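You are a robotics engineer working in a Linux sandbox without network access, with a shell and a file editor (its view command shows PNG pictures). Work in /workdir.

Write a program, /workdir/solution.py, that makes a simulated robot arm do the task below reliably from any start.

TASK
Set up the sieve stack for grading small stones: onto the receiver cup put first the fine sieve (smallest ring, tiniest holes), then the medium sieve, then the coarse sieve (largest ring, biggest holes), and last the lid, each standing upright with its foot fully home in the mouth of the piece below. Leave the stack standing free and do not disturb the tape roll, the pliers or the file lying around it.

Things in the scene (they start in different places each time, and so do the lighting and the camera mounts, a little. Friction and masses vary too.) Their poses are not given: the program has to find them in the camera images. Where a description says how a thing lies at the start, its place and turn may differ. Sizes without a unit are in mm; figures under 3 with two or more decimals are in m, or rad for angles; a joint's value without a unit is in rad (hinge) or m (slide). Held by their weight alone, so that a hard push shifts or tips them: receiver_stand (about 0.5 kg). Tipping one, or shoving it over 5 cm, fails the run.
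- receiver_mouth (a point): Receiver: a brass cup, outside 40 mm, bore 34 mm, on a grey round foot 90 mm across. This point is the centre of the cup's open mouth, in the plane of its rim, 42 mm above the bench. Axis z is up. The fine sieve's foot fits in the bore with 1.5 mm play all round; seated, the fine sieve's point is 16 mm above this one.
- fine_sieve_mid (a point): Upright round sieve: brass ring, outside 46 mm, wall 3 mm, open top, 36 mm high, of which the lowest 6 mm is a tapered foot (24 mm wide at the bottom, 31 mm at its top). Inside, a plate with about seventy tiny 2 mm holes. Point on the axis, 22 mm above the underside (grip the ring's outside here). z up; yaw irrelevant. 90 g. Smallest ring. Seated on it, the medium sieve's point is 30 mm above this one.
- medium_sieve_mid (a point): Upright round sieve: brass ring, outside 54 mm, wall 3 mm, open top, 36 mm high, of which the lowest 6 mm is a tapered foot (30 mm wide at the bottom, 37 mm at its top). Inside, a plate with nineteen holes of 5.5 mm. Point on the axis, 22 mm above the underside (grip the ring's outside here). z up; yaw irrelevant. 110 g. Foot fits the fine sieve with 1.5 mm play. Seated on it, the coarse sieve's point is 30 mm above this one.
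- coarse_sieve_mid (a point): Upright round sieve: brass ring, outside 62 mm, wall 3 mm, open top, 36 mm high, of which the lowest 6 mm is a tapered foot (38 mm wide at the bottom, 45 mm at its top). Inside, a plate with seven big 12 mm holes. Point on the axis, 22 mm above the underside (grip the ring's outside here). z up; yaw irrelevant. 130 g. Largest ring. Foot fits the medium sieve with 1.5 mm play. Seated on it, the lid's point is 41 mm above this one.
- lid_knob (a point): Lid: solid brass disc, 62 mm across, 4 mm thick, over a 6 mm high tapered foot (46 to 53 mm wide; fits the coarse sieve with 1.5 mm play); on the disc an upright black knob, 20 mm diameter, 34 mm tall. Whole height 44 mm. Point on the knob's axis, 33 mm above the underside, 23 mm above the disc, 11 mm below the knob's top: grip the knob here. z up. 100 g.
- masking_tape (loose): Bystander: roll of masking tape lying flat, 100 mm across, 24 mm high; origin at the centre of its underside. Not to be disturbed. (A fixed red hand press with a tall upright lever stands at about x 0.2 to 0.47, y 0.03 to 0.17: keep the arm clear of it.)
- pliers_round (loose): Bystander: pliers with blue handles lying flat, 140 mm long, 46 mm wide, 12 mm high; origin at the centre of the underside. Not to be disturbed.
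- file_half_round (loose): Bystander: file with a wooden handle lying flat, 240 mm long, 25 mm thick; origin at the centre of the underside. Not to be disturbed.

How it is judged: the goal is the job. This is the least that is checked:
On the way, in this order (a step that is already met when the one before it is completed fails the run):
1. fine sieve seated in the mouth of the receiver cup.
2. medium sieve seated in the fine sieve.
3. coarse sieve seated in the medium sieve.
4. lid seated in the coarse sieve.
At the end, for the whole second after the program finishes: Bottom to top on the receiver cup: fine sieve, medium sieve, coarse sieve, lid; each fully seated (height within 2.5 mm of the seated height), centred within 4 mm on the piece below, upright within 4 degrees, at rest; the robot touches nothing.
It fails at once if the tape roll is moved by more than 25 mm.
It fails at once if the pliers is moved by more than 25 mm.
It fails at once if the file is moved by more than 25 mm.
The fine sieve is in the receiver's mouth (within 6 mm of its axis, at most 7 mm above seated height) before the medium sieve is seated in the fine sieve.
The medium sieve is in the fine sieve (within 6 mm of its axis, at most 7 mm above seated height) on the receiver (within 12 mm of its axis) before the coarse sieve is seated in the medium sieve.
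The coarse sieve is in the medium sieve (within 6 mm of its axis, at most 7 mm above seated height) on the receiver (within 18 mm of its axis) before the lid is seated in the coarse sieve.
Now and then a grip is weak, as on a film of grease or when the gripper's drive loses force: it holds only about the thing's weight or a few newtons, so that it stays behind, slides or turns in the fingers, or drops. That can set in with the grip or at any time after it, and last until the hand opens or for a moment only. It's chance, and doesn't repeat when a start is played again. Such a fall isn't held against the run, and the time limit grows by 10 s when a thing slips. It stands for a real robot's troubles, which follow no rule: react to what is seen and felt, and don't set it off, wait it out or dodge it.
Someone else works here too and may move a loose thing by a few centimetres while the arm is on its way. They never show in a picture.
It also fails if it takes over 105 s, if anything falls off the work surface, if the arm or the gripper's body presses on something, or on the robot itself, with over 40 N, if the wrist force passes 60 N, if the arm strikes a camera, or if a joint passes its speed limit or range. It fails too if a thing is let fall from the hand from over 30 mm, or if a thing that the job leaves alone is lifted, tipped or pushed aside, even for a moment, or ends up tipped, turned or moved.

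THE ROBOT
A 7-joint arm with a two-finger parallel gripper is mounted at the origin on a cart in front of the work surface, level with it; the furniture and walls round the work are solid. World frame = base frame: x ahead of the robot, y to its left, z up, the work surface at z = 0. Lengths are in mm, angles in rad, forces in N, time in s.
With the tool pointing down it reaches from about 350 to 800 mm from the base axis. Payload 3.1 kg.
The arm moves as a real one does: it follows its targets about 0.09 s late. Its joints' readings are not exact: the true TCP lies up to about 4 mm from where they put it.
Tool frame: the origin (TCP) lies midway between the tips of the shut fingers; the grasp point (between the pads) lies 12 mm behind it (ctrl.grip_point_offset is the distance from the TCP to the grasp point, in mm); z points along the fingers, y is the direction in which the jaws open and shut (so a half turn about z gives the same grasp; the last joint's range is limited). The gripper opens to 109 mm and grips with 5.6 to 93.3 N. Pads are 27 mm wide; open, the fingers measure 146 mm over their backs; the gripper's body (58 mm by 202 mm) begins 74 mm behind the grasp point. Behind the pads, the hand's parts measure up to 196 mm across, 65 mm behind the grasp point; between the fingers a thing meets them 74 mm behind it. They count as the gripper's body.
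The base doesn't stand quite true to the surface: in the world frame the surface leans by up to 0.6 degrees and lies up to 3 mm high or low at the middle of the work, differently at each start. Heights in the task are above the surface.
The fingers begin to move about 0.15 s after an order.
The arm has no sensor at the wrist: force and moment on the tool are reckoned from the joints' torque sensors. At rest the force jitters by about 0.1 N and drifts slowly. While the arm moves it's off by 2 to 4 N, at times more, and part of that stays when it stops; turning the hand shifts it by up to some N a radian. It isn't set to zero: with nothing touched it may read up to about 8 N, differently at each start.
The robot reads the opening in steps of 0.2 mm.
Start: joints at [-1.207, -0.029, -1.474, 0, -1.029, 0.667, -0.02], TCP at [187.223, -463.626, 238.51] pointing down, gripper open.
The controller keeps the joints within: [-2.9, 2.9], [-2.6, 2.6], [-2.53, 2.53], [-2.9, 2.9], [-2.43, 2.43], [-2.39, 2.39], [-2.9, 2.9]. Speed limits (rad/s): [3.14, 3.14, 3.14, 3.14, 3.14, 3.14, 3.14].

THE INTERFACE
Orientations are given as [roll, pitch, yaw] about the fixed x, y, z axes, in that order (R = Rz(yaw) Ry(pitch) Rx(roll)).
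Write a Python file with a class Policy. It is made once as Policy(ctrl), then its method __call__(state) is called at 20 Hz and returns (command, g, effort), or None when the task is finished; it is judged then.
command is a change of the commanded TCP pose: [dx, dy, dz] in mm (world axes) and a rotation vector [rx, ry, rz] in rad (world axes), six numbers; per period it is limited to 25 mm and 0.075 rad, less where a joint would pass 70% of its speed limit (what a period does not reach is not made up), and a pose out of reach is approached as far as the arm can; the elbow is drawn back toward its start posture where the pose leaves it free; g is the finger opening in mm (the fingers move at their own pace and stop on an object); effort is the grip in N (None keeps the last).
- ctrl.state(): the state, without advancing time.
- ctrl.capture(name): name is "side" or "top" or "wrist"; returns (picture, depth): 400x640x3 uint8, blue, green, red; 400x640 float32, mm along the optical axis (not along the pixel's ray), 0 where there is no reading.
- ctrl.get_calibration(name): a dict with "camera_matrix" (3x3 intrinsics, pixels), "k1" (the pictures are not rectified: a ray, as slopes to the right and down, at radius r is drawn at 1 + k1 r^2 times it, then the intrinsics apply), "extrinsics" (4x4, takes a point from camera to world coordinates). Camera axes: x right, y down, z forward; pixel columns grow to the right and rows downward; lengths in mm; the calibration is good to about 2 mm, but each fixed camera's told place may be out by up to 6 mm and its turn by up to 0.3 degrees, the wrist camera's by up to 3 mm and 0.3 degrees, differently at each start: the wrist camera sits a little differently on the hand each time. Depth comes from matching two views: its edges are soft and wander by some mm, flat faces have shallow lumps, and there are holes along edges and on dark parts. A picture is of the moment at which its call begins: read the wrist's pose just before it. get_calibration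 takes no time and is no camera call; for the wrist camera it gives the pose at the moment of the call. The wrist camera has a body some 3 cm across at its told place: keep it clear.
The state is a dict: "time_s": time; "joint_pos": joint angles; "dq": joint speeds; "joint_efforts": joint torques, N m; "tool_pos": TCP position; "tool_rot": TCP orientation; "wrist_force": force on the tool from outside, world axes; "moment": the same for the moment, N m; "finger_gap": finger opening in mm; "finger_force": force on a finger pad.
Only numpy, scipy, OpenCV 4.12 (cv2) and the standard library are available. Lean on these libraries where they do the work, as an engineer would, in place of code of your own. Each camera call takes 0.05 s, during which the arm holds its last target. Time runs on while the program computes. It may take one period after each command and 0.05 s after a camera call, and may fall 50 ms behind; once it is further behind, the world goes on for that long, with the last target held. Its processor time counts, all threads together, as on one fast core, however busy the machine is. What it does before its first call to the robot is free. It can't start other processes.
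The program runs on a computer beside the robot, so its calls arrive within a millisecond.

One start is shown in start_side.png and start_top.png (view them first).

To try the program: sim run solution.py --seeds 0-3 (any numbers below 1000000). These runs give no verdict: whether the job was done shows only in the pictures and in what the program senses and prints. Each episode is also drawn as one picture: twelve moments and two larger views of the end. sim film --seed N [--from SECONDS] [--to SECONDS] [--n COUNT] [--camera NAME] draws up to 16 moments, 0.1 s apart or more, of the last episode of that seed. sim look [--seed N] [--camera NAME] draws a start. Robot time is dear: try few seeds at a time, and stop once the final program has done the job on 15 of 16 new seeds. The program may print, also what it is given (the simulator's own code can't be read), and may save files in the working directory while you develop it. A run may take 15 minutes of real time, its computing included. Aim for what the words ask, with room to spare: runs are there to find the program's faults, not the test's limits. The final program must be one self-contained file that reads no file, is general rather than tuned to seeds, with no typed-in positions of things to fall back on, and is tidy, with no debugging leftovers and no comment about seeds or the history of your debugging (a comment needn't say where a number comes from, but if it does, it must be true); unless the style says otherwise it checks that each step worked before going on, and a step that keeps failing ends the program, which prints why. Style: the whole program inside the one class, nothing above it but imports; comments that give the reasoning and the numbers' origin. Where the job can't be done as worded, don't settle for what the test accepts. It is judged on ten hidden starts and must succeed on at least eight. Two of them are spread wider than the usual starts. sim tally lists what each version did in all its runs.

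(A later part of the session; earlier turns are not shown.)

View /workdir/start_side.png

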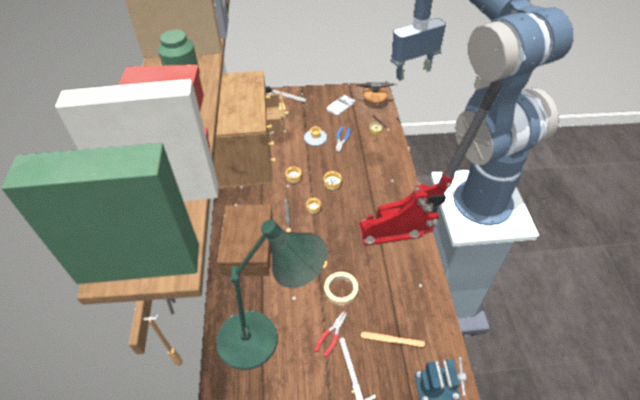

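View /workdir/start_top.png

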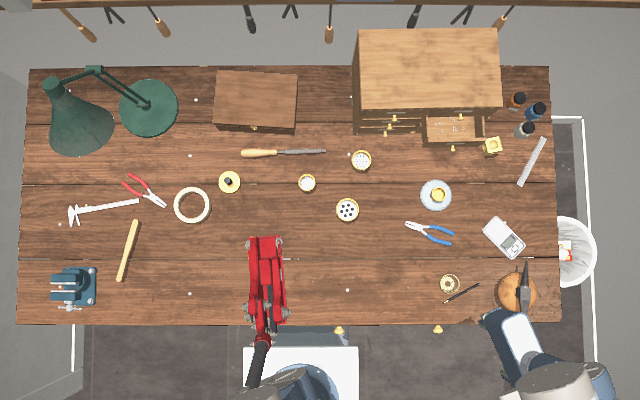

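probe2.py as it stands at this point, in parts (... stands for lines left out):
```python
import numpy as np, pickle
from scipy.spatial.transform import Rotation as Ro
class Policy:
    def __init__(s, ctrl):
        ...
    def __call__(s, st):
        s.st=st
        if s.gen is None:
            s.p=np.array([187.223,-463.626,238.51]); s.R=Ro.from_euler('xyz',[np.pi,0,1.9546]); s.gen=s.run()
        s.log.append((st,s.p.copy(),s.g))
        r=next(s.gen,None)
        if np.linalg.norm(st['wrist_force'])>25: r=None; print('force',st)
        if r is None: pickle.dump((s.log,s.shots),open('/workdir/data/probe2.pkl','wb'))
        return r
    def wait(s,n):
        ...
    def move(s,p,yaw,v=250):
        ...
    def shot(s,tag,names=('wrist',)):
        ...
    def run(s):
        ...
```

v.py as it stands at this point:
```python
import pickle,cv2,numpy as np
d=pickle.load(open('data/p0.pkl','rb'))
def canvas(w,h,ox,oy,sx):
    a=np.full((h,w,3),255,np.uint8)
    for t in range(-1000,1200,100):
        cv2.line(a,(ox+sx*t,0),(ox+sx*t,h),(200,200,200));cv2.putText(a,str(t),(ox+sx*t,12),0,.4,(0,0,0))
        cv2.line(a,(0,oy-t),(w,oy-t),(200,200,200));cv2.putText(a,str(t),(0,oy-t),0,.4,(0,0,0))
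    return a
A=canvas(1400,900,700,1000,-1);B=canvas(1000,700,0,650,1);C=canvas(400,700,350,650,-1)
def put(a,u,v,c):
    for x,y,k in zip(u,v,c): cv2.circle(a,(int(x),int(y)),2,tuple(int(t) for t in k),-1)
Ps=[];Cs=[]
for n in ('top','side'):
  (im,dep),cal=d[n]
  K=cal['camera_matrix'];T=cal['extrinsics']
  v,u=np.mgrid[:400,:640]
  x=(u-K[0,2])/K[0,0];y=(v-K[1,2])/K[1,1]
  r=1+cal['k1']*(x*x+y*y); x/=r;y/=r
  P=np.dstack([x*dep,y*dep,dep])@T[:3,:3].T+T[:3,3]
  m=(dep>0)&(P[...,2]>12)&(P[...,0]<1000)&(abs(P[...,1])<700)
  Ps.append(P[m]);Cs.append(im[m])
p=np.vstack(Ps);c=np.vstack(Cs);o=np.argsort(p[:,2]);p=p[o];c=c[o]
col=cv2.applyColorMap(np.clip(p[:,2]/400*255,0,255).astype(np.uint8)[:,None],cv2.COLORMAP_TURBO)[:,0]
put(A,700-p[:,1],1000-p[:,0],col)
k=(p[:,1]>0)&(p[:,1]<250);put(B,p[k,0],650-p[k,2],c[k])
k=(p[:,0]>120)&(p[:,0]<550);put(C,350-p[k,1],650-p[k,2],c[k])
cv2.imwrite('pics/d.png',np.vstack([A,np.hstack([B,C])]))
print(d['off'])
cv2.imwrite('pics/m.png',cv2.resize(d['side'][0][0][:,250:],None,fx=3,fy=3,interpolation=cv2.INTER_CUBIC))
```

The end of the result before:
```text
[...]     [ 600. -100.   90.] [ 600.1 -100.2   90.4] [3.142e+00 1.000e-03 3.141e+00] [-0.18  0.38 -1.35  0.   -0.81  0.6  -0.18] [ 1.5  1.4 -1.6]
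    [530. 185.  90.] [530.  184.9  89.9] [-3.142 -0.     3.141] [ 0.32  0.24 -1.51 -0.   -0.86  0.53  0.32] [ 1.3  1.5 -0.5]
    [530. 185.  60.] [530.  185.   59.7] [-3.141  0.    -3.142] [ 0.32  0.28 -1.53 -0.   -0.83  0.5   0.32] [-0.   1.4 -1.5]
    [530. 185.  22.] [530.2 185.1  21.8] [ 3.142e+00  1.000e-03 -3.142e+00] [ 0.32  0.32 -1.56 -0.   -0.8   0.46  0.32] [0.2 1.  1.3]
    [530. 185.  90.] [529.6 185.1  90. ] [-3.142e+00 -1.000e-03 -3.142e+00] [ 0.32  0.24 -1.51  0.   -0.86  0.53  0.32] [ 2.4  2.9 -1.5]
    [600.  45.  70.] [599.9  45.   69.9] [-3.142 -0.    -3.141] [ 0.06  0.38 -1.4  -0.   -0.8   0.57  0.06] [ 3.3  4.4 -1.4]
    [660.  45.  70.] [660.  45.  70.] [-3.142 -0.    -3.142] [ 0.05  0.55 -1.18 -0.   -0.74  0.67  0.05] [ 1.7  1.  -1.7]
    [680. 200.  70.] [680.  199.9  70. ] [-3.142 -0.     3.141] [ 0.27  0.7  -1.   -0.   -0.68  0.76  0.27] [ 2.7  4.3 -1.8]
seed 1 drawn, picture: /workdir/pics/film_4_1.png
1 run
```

```bash
cd /workdir; cat > v.py <<'E'
import pickle,cv2,numpy as np
log,sh=pickle.load(open('data/probe2.pkl','rb'))
w=[s for s in sh if s[1]=='wrist']
ims=[]
for i,s in enumerate(w):
    im=s[4][0][:320].copy();cv2.putText(im,'%d %s'%(i,s[0]),(5,20),0,.7,(0,255,0),2);ims.append(im)
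print(len(ims))
while len(ims)%3:ims.append(ims[0]*0)
cv2.imwrite('pics/m.png',np.vstack([np.hstack(ims[i:i+3]) for i in range(0,len(ims),3)]))
o=[s[4][0] for s in sh if s[1]!='wrist'][-6:]
cv2.imwrite('pics/d.png',np.vstack([np.hstack(o[0::2]),np.hstack(o[1::2])]))
for st,p,g in log[:40]+log[150:260]: print(round(st['time_s'],2),(st['tool_pos']-p).round(1),g,st['finger_gap'],round(st['finger_force'],1),st['wrist_force'].round(1))
E
python3 v.py
```

View /workdir/pics/m.png

View /workdir/pics/d.png

```text
17
0.0 [-2.   6.9 -9.8] 109 109.386 0.0 [-0.4 -2.8 -0.6]
0.2 [-2.   7.  -9.9] 109 109.386 0.0 [ 0.1 -2.5 -1.5]
0.25 [-2.   7.  -9.8] 109 109.386 0.0 [-0.7 -2.4 -1.4]
0.3 [ -2.    7.1 -10. ] 109 109.386 0.0 [-0.1 -0.8 -1.2]
0.35 [ -2.1   7.2 -10.1] 109 109.209 0.0 [ 0.6 -0.5 -0.9]
0.4 [-2.   7.  -9.9] 109 109.032 0.0 [ 0.4 -0.9 -1. ]
0.45 [-2.   7.  -9.8] 109 109.032 0.0 [-0.1 -0.2 -0.4]
0.5 [ -2.1   7.1 -10. ] 109 109.032 0.0 [-0.  -0.5 -0.6]
0.55 [ -2.1   7.2 -10.1] 109 109.032 0.0 [-0.4 -1.1 -0.4]
0.6 [-2.1  7.  -9.9] 109 109.032 0.0 [ 0.1 -1.5 -0.9]
0.65 [-2.   7.  -9.9] 109 109.032 0.0 [ 0.6 -1.4 -0.4]
0.7 [-2.6  6.8 -9.8] 109 109.032 0.0 [ 0.1 -1.9 -1.2]
0.75 [-4.   5.9 -9.1] 109 109.032 0.0 [-0.9 -1.7 -1.7]
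0.8 [-5.9  4.6 -7.9] 109 109.032 0.0 [-1.9 -2.1 -1.8]
0.85 [-6.9  2.6 -5.8] 109 109.032 0.0 [-1.1 -2.6 -0.2]
0.9 [-7.6  0.1 -2.9] 109 109.032 0.0 [-1.  -0.9  0.3]
0.95 [-8.2 -2.  -0.4] 109 109.032 0.0 [-2.3 -0.8 -0.1]
1.0 [-8.9 -3.4  1.4] 109 109.032 0.0 [-2.1 -3.2  1. ]
1.05 [-9.6 -4.3  2.5] 109 109.032 0.0 [-1.1 -3.4 -0.6]
1.1 [-10.3  -5.    3.4] 109 109.032 0.0 [-0.4 -2.8 -1.4]
1.15 [-11.   -5.6   4. ] 109 109.032 0.0 [-1.1 -2.1 -2.4]
1.2 [-11.6  -6.1   4.5] 109 109.032 0.0 [-0.9 -2.2  0.4]
1.25 [-12.3  -6.5   4.9] 109 109.032 0.0 [-0.5 -2.6  0.8]
1.3 [-12.9  -6.9   5.2] 109 109.032 0.0 [-1.2 -1.4  1.6]
1.35 [-13.5  -7.2   5.5] 109 109.032 0.0 [-1.2 -2.1 -1. ]
1.4 [-14.   -7.3   6. ] 109 109.032 0.0 [-0.1 -3.2 -1.1]
1.45 [-14.3  -7.7   6.8] 109 109.032 0.0 [ 0.1 -1.2 -0.5]
1.5 [-14.4  -8.2   7.2] 109 109.032 0.0 [-0.1 -1.5 -1. ]
1.55 [-14.6  -8.2   7.3] 109 109.032 0.0 [-0.1 -0.5 -0.7]
1.6 [-14.9  -8.1   7.2] 109 109.032 0.0 [ 0.1 -1.8 -0.4]
1.65 [-15.   -8.2   7.2] 109 109.032 0.0 [-0.1 -1.8 -1.1]
1.7 [-15.   -8.    7.2] 109 109.032 0.0 [-0.3 -2.1 -0.8]
1.75 [-14.9  -7.9   7.1] 109 109.032 0.0 [-0.4 -1.7 -1.4]
1.8 [-14.7  -7.8   6.9] 109 109.032 0.0 [-0.3 -0.7 -1.4]
1.85 [-14.5  -7.6   6.7] 109 109.032 0.0 [ 0.8 -0.6 -0.3]
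1.9 [-14.2  -7.3   6.5] 109 109.032 0.0 [ 2.1 -2.2 -0.7]
1.95 [-13.9  -6.8   5.9] 109 109.032 0.0 [ 0.9 -0.8 -0.6]
2.0 [-13.9  -5.9   5.1] 109 109.032 0.0 [ 1.1 -0.6  0.1]
2.05 [-13.7  -5.2   4.4] 109 109.032 0.0 [ 1.7 -1.3 -1.9]
2.1 [-13.   -4.8   4. ] 109 109.032 0.0 [ 0.7 -0.3 -1.2]
7.9 [-0.1 -0.  -0.1] 0 60.888 30.0 [ 1.8  0.1 -1. ]
7.95 [-0.1 -0.  -0.1] 0 60.888 30.0 [ 1.9 -0.2 -0.9]
8.0 [-0.1 -0.  -0.1] 0 60.888 30.0 [ 2.1 -0.2 -0.7]
8.05 [-0.1 -0.  -0. ] 0 60.888 30.0 [ 1.8 -0.1 -0.7]
8.1 [-0.1 -0.  -0. ] 0 60.888 30.0 [ 1.9 -0.1 -0.5]
8.15 [-0.1 -0.1 -0. ] 0 60.888 30.0 [ 1.9  0.3 -0.2]
8.2 [ 0.  -0.1  0. ] 0 60.888 30.0 [ 2.1  0.3 -0.4]
8.25 [-0.  -0.1  0.1] 0 60.888 30.0 [ 1.9  0.3 -0.5]
8.3 [ 0.  -0.1  0.1] 0 60.888 30.0 [ 1.8 -0.  -0.3]
8.35 [ 0.  -0.1  0.1] 0 60.888 30.0 [ 1.8 -0.1 -0.3]
8.45 [ 0.  -0.1 -0.7] 0 60.888 30.0 [ 1.8  0.2 -0.6]
8.5 [-0.1 -0.  -2.7] 0 60.888 30.0 [ 2.  -0.1 -0.3]
8.55 [-0.4  0.1 -5.3] 0 60.888 30.0 [ 1.3  0.1 -1.4]
8.6 [-1.1  0.4 -7.1] 0 60.888 30.0 [ 0.9  1.6 -3.4]
8.65 [-1.2  0.4 -7.6] 0 60.888 30.0 [ 1.3 -0.5 -3.9]
8.7 [-0.4  0.1 -7. ] 0 60.888 30.0 [ 1.  -0.2 -3.4]
8.75 [ 0.6 -0.3 -5.7] 0 60.888 30.0 [ 1.1  1.5 -2.6]
8.8 [ 1.4 -0.7 -4. ] 0 60.888 30.0 [ 1.   0.  -1.7]
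8.85 [ 1.7 -0.8 -2.1] 0 60.888 30.0 [ 1.6  1.  -0.9]
8.9 [ 1.8 -0.8 -0. ] 0 60.888 30.0 [ 0.8 -0.3 -1.6]
8.95 [ 1.8 -0.8  1.4] 0 60.888 30.0 [ 1.1  0.6 -3.4]
9.0 [ 1.6 -0.7  1.6] 0 60.888 30.0 [ 1.5  0.6 -3.3]
9.05 [ 0.7 -0.3  0.9] 0 60.888 30.0 [ 3.   0.6 -2.8]
9.1 [-0.1 -0.   0.6] 0 60.888 30.0 [ 1.9 -0.9 -2.8]
9.15 [ 0.5 -0.2  0.9] 0 60.888 30.0 [ 3.1 -1.6 -0.9]
9.2 [ 0.7 -0.4  1. ] 0 60.888 30.0 [ 3.1 -0.7 -0.8]
9.25 [ 0.2 -0.2  0.7] 0 60.888 30.0 [ 2.1  0.4 -1.9]
9.3 [ 0.  -0.1  0.3] 0 60.888 30.0 [ 1.5  1.8 -2.6]
9.4 [ 0.2 -0.2  1.2] 0 60.888 30.0 [ 1.3  1.  -2.4]
9.45 [ 0.1 -0.1  3.2] 0 60.888 30.0 [ 1.9  0.2 -1.4]
9.5 [-0.1 -0.1  5.3] 0 60.888 30.0 [ 1.9 -0.   0.2]
9.55 [ 0.4 -0.3  6.8] 0 60.888 30.0 [2.2 1.3 0.3]
9.6 [ 0.7 -0.4  7.3] 0 60.888 30.0 [ 2.3  0.8 -0. ]
9.65 [ 0.1 -0.1  6.8] 0 60.888 30.0 [3.1 0.1 0.8]
9.7 [-0.7  0.3  5.7] 0 60.888 30.0 [ 1.5  1.4 -0.3]
9.75 [-1.5  0.6  4.1] 0 60.888 30.0 [0.1 1.1 0.2]
9.8 [-1.9  0.7  2.2] 0 60.888 30.0 [-0.2 -0.4 -1.1]
9.85 [-1.9  0.8  0.1] 0 60.888 30.0 [ 1.  -0.2 -2.2]
9.9 [-1.   0.1  0. ] 0 60.888 30.0 [-0.7  0.3 -0.9]
9.95 [ 0.2 -0.2 -0.1] 0 60.888 30.0 [0.3 0.1 2.1]
10.0 [ 0.2 -0.2 -0.1] 0 60.888 30.0 [ 0.5 -0.6  2.4]
10.05 [ 0.2 -0.2 -0.1] 0 60.888 30.0 [ 0.9 -0.2  3.4]
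10.1 [ 0.2 -0.2 -0.2] 0 60.888 30.0 [ 0.5 -0.6  3.8]
10.15 [ 0.2 -0.2 -0.1] 0 60.888 30.0 [ 1.  -0.4  3.7]
10.2 [ 0.2 -0.2 -0.2] 0 60.888 30.0 [ 1.2 -0.7  3.7]
10.25 [ 0.2 -0.2 -0.2] 0 60.888 30.0 [ 1.  -0.6  3.6]
10.3 [ 0.2 -0.2 -0.2] 90 60.888 30.0 [ 1.  -0.6  3.5]
10.35 [ 0.2 -0.2 -0.1] 90 60.888 30.0 [ 0.8 -0.6  3.9]
10.4 [ 0.2 -0.2 -0.1] 90 60.888 30.0 [ 1.  -0.5  3.3]
10.45 [ 0.2 -0.2 -0.4] 90 65.313 0.0 [2.2 0.1 0.4]
10.5 [-0.3  0.1 -0.7] 90 73.27799999999999 0.0 [2.4 1.7 0.2]
10.55 [-0.4  0.2 -0.7] 90 82.482 0.0 [ 1.9  1.5 -0.3]
10.6 [-0.1  0.1 -0.5] 90 87.438 0.0 [ 3.1  1.4 -1. ]
10.65 [-0.1  0.1 -0.4] 90 89.031 0.0 [ 2.7  0.9 -0.9]
10.7 [-0.2  0.1 -0.5] 90 89.739 0.0 [ 2.6  0.6 -1.3]
10.75 [-0.3  0.1 -0.4] 90 89.916 0.0 [ 2.8  0.3 -1. ]
10.8 [-0.2  0.1 -0.3] 90 89.916 0.0 [ 3.   0.  -0.6]
10.85 [-0.2  0.1 -0.3] 90 89.916 0.0 [ 3.3  0.6 -0.7]
10.9 [-0.2  0.1 -0.3] 90 89.916 0.0 [ 3.7  0.5 -0.6]
10.95 [-0.3  0.1 -0.3] 90 89.916 0.0 [ 3.3  0.5 -1.1]
11.0 [-0.3  0.1 -0.3] 90 89.916 0.0 [ 3.4  0.4 -1.2]
11.05 [-0.2  0.2 -2.4] 90 89.916 0.0 [ 3.7  0.7 -1.2]
11.1 [-0.7  0.3 -8.1] 90 89.916 0.0 [ 3.   0.5 -3.3]
11.15 [ -2.5   1.1 -14.9] 90 89.916 0.0 [ 3.5 -1.5 -3.7]
11.2 [ -4.7   2.1 -19.7] 90 89.916 0.0 [-0.9 -0.8 -5.2]
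11.25 [ -4.3   1.9 -21.1] 90 89.916 0.0 [ 0.7  1.3 -5.3]
11.3 [ -1.7   0.8 -19.4] 90 89.916 0.0 [ 2.6  1.3 -3. ]
11.35 [  1.3  -0.5 -15.7] 90 89.916 0.0 [ 3.1 -0.4 -3.6]
11.4 [  3.3  -1.3 -11. ] 90 89.916 0.0 [ 0.7 -0.8 -0.1]
11.45 [ 4.1 -1.7 -5.9] 90 89.916 0.0 [3.  0.  1.3]
11.5 [ 4.3 -1.8 -0.1] 90 89.916 0.0 [1.6 0.5 1.1]
11.55 [ 4.2 -1.8  4. ] 90 89.916 0.0 [1.9 1.4 0.9]
11.6 [ 3.6 -1.5  4.2] 90 89.916 0.0 [ 2.1  0.6 -0.9]
11.65 [ 1.5 -0.5  2.1] 90 89.916 0.0 [ 2.6 -1.  -1.2]
11.7 [-0.6  0.3  0.2] 90 89.916 0.0 [ 0.6  0.4 -1.9]
11.75 [-1.   0.5 -0.6] 90 89.916 0.0 [ 2.4  1.2 -2.2]
11.8 [-1.   0.5 -0.9] 90 89.916 0.0 [ 1.7  0.2 -2. ]
11.85 [-1.   0.4 -0.8] 90 89.916 0.0 [ 1.8 -0.6 -1.1]
11.9 [-0.9  0.4 -0.8] 90 89.916 0.0 [ 2.2 -0.4 -1.6]
11.95 [-1.4  1.2 -0.8] 90 89.916 0.0 [ 2.1 -0.7 -1.4]
12.0 [-2.9  3.1 -0.9] 90 89.916 0.0 [ 2.  -0.9 -1.7]
12.05 [-4.5  6.  -1. ] 90 89.916 0.0 [0.9 0.4 0.2]
12.1 [-5.3  8.2 -0.7] 90 89.916 0.0 [ 0.8  1.8 -1.9]
12.15 [-5.8  9.3 -0.3] 90 89.916 0.0 [ 1.5  1.2 -0.7]
12.2 [-6.3 10.5 -0.1] 90 89.916 0.0 [ 0.4  2.1 -0.2]
12.25 [-7.2 11.6 -0.3] 90 89.916 0.0 [ 1.3  0.5 -0.5]
12.3 [-8.  12.5 -0.6] 90 89.916 0.0 [1.9 1.6 0.8]
12.35 [-8.6 13.2 -0.8] 90 89.916 0.0 [ 0.   0.9 -1.7]
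12.4 [-9.  13.6 -1.1] 90 89.916 0.0 [ 1.4  2.4 -0.1]
12.45 [-9.2 13.9 -1.4] 90 89.916 0.0 [ 1.7  3.8 -1.8]
12.5 [-9.4 13.9 -1.6] 90 89.916 0.0 [0.6 2.7 1. ]
12.55 [-9.3 13.7 -1.9] 90 89.916 0.0 [ 2.5  1.7 -0.3]
12.6 [-9.1 13.3 -2.1] 90 89.916 0.0 [ 0.2  2.6 -0.3]
12.65 [-8.9 12.8 -2.5] 90 89.916 0.0 [ 0.6  2.9 -0.4]
12.7 [-8.4 12.  -2.8] 90 89.916 0.0 [ 0.7  3.2 -0.2]
12.75 [-7.8 11.  -3.1] 90 89.916 0.0 [-1.2  2.5 -1.3]
12.8 [-7.1  9.8 -3.4] 90 89.916 0.0 [ 1.6  3.4 -1.4]
12.85 [-6.3  8.4 -3.7] 90 89.916 0.0 [ 1.6  4.7 -1.2]
12.9 [-5.3  6.8 -4. ] 90 89.916 0.0 [ 3.2  3.8 -1.9]
12.95 [-4.1  5.  -4.3] 90 89.916 0.0 [ 1.4  2.1 -0.7]
13.0 [-2.8  3.  -4.6] 90 89.916 0.0 [1.5 0.5 0. ]
13.05 [-1.9  1.6 -4.7] 90 89.916 0.0 [ 1.5  3.6 -0.5]
13.1 [-1.9  1.3 -4.4] 90 89.916 0.0 [ 0.6  3.9 -1.7]
13.15 [-1.7  1.6 -3.5] 90 89.916 0.0 [ 0.4  2.9 -0.5]
13.2 [-1.1  1.3 -2.6] 90 89.916 0.0 [-0.3  3.4 -0.6]
13.25 [-0.9  1.  -1.7] 90 89.916 0.0 [ 2.3  4.9 -0.5]
13.3 [-0.5  0.7 -0.9] 90 89.916 0.0 [ 1.6  4.  -0.8]
13.35 [-0.2  0.8 -0.5] 90 89.916 0.0 [ 2.3  3.5 -0.4]
13.4 [-0.2  0.8 -0.3] 90 89.916 0.0 [ 2.2  2.6 -0.5]
13.6 [-0.3 -0.4 -0.3] 90 89.916 0.0 [ 2.4  3.2 -0.7]
```

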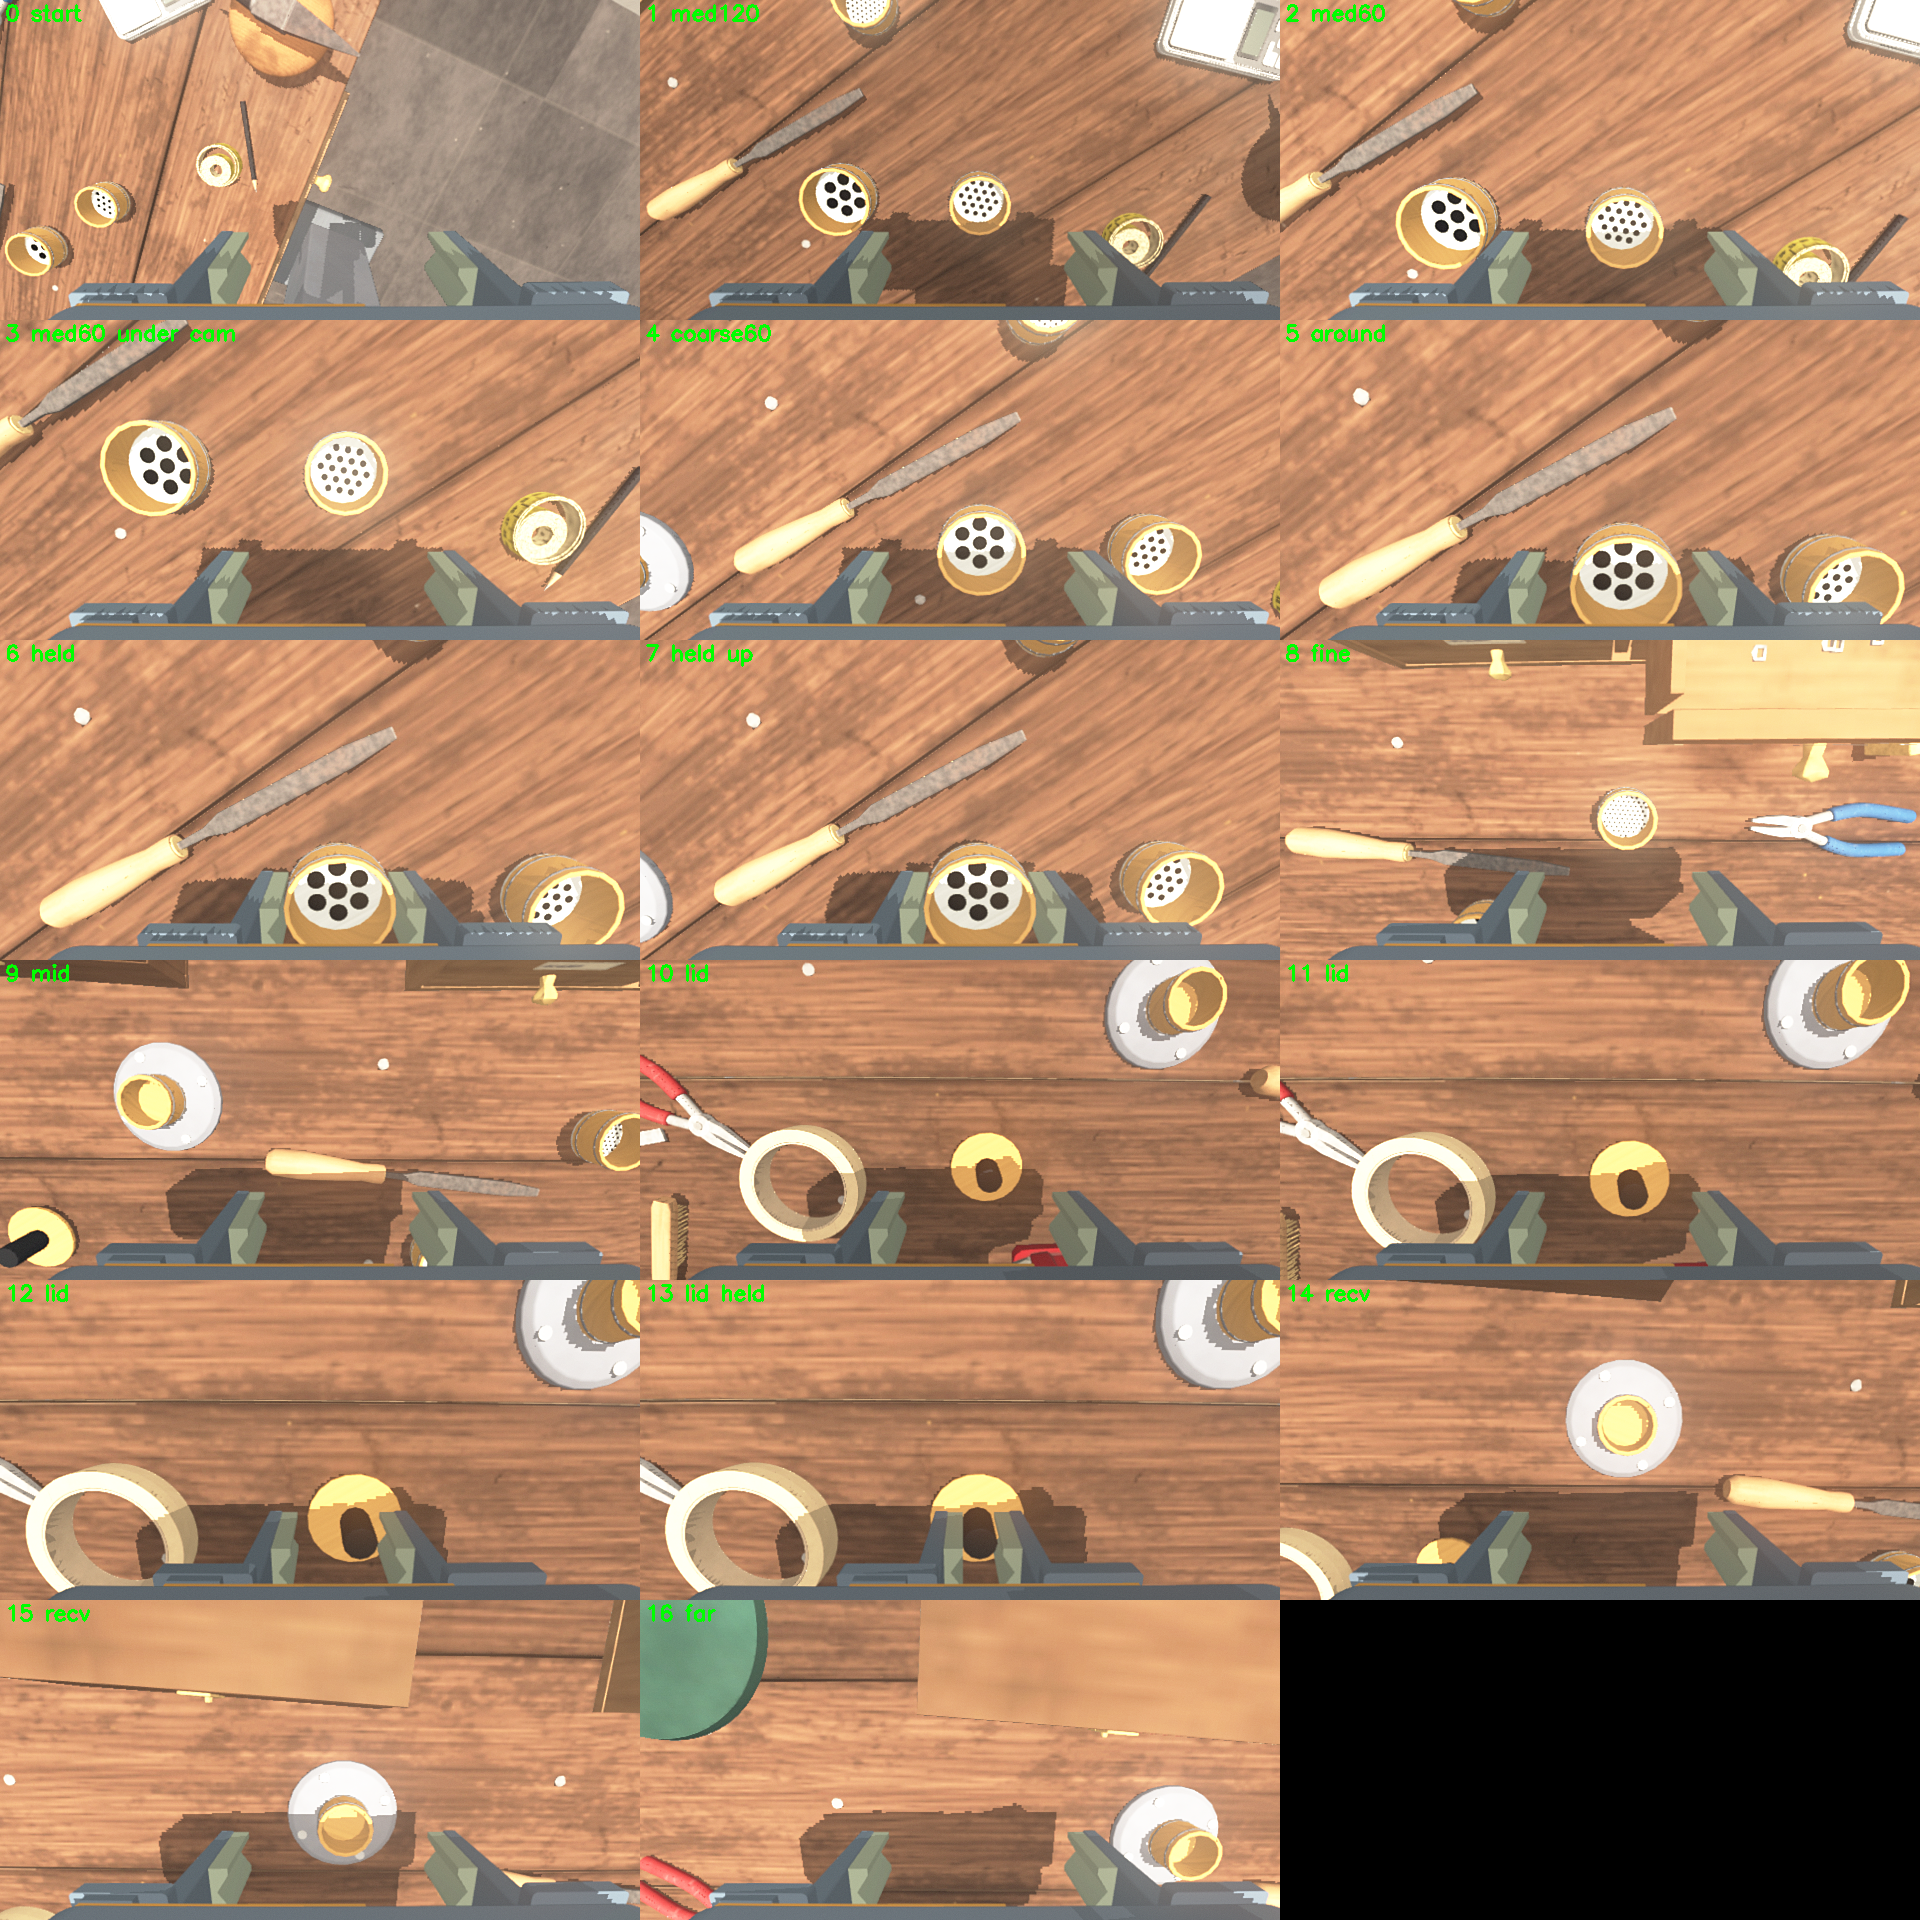

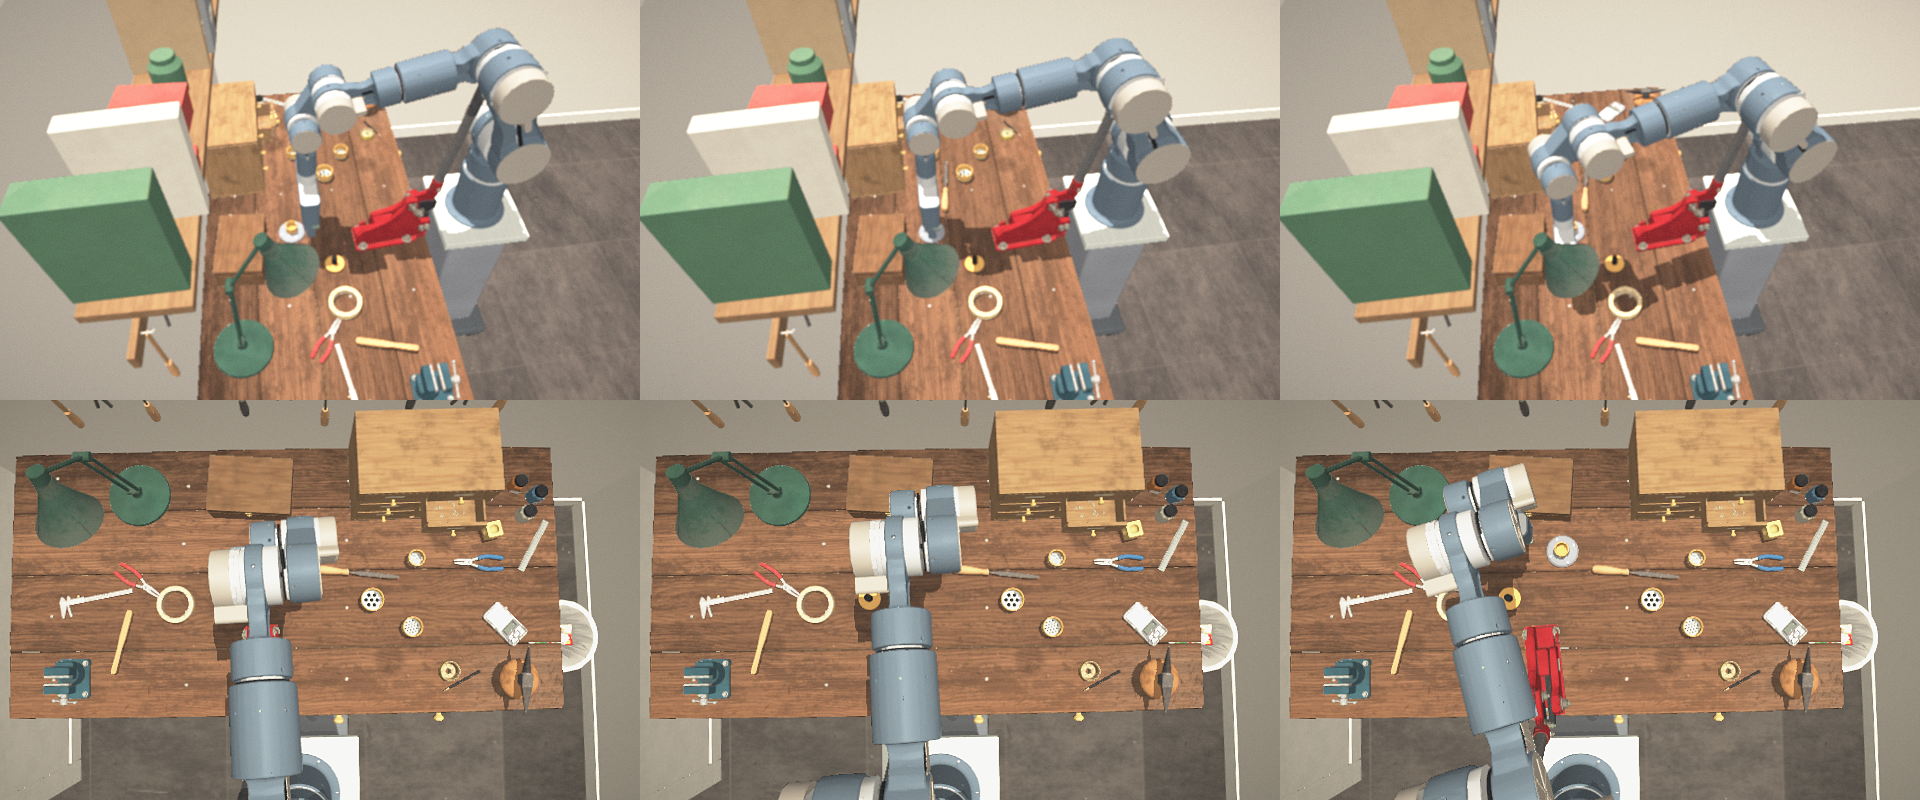

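```bash
cd /workdir; cat > lib.py <<'E'
import numpy as np,cv2
def cloud(dep,cal):
  K=cal['camera_matrix'];T=cal['extrinsics']
  v,u=np.mgrid[:400,:640]
  x0=(u-K[0,2])/K[0,0];y0=(v-K[1,2])/K[1,1];x=x0;y=y0
  for i in range(4):
    r=1+cal['k1']*(x*x+y*y); x=x0/r;y=y0/r
  return np.dstack([x*dep,y*dep,dep])@T[:3,:3].T+T[:3,3]
E
cat > v.py <<'E'
import pickle,cv2,numpy as np
from lib import *
from scipy.optimize import least_squares
from scipy.spatial.transform import Rotation as Ro
log,sh=pickle.load(open('data/probe2.pkl','rb'))
q=np.array([l[0]['joint_pos'] for l in log]);p=np.array([l[0]['tool_pos'] for l in log])
r=p[:,0]*np.cos(q[:,0])+p[:,1]*np.sin(q[:,0]);lat=-p[:,0]*np.sin(q[:,0])+p[:,1]*np.cos(q[:,0])
a1=q[:,1];a2=a1-q[:,2];a3=a2-q[:,4];a4=a3+q[:,5]
def f(x):
    return np.r_[x[0]+x[2]*np.sin(a1)+x[3]*np.sin(a2)+x[4]*np.sin(a3)+x[5]*np.sin(a4)-r, x[1]+x[2]*np.cos(a1)+x[3]*np.cos(a2)+x[4]*np.cos(a3)+x[5]*np.cos(a4)-p[:,2]]
s=least_squares(f,[0,400,400,400,100,300]);print(s.x.round(1),s.fun.std(),lat.mean(),lat.std())
print([ (round(l[0]['time_s'],1),l[0]['finger_gap']) for l in log if l[2]==0][::3])
A=np.full((1000,1800,3),255,np.uint8)
far=[s for s in sh if s[0]=='far'];q1=far[0][2]['joint_pos'][0]
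for tag,n,st,cal,(im,dep) in far[1:]:
    P=cloud(dep,cal);m=(dep>0)&(P[...,2]>50)&(P[...,0]<750)&(P[...,1]>-150)&(P[...,1]<380)&(P[...,0]>-150)
    for (x,y,z),c in zip(P[m],im[m]):
        rr=x*np.cos(q1)+y*np.sin(q1);ll=-x*np.sin(q1)+y*np.cos(q1)
        cv2.circle(A,(int(rr+200),int(1000-z)),1,tuple(map(int,c)),-1)
        if rr<400: cv2.circle(A,(int(1400-ll),int(1000-z)),1,tuple(map(int,c)),-1)
for t in range(0,1800,100): cv2.line(A,(t,0),(t,1000),(200,200,200));cv2.line(A,(0,t),(1800,t),(200,200,200))
cv2.imwrite('pics/d.png',A)
w=[s for s in sh if s[1]=='wrist']
out=[]
for i in (2,3,7,11,14,15):
    tag,n,st,cal,(im,dep)=w[i];P=cloud(dep,cal)
    R=Ro.from_euler('xyz',st['tool_rot']).as_matrix();print(R.T@(cal['extrinsics'][:3,3]-st['tool_pos']),np.median(P[50:150,250:400,2]))
    h=np.clip((P[...,2]+10)*3.3,0,255).astype(np.uint8);h=cv2.applyColorMap(h,cv2.COLORMAP_TURBO);h[dep==0]=0
    v0=170 if i not in(3,14) else 70
    out.append(cv2.resize(np.vstack([im[v0:v0+150,265:415],h[v0:v0+150,265:415]]),None,fx=4,fy=4,interpolation=cv2.INTER_NEAREST))
cv2.imwrite('pics/m.png',np.vstack([np.hstack(out[:3]),np.hstack(out[3:])]))
E
python3 v.py
```

View /workdir/pics/d.png

View /workdir/pics/m.png

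```text
[  0.  366.  296.1 428.7 134.6 371.5] 0.0011667254947983793 10.036088142643043 0.1541041441896127
[(7.4, 89.916), (7.5, 85.66799999999999), (7.7, 60.888), (7.8, 60.888), (8.0, 60.888), (8.2, 60.888), (8.3, 60.888), (8.5, 60.888), (8.7, 60.888), (8.8, 60.888), (8.9, 60.888), (9.1, 60.888), (9.2, 60.888), (9.4, 60.888), (9.6, 60.888), (9.8, 60.888), (9.9, 60.888), (10.1, 60.888), (10.2, 60.888), (21.0, 49.914), (21.1, 37.524), (21.3, 19.293), (21.4, 19.293), (21.6, 19.293), (21.8, 19.293), (21.9, 19.293)]
[ -84.70261198   10.57219764 -176.82638356] 0.5009395285688782
[ -84.71686743   10.55961177 -176.82576834] 0.9436130921381789
[ -84.69880519   10.57128074 -176.83379002] -0.11780566731071929
[ -84.72870849   10.57069219 -176.81223138] -0.6698313600508214
[ -84.70954256   10.56608277 -176.81653289] -0.2195308271551255
[ -84.71070644   10.58006523 -176.84176668] 83.59282253973035
```

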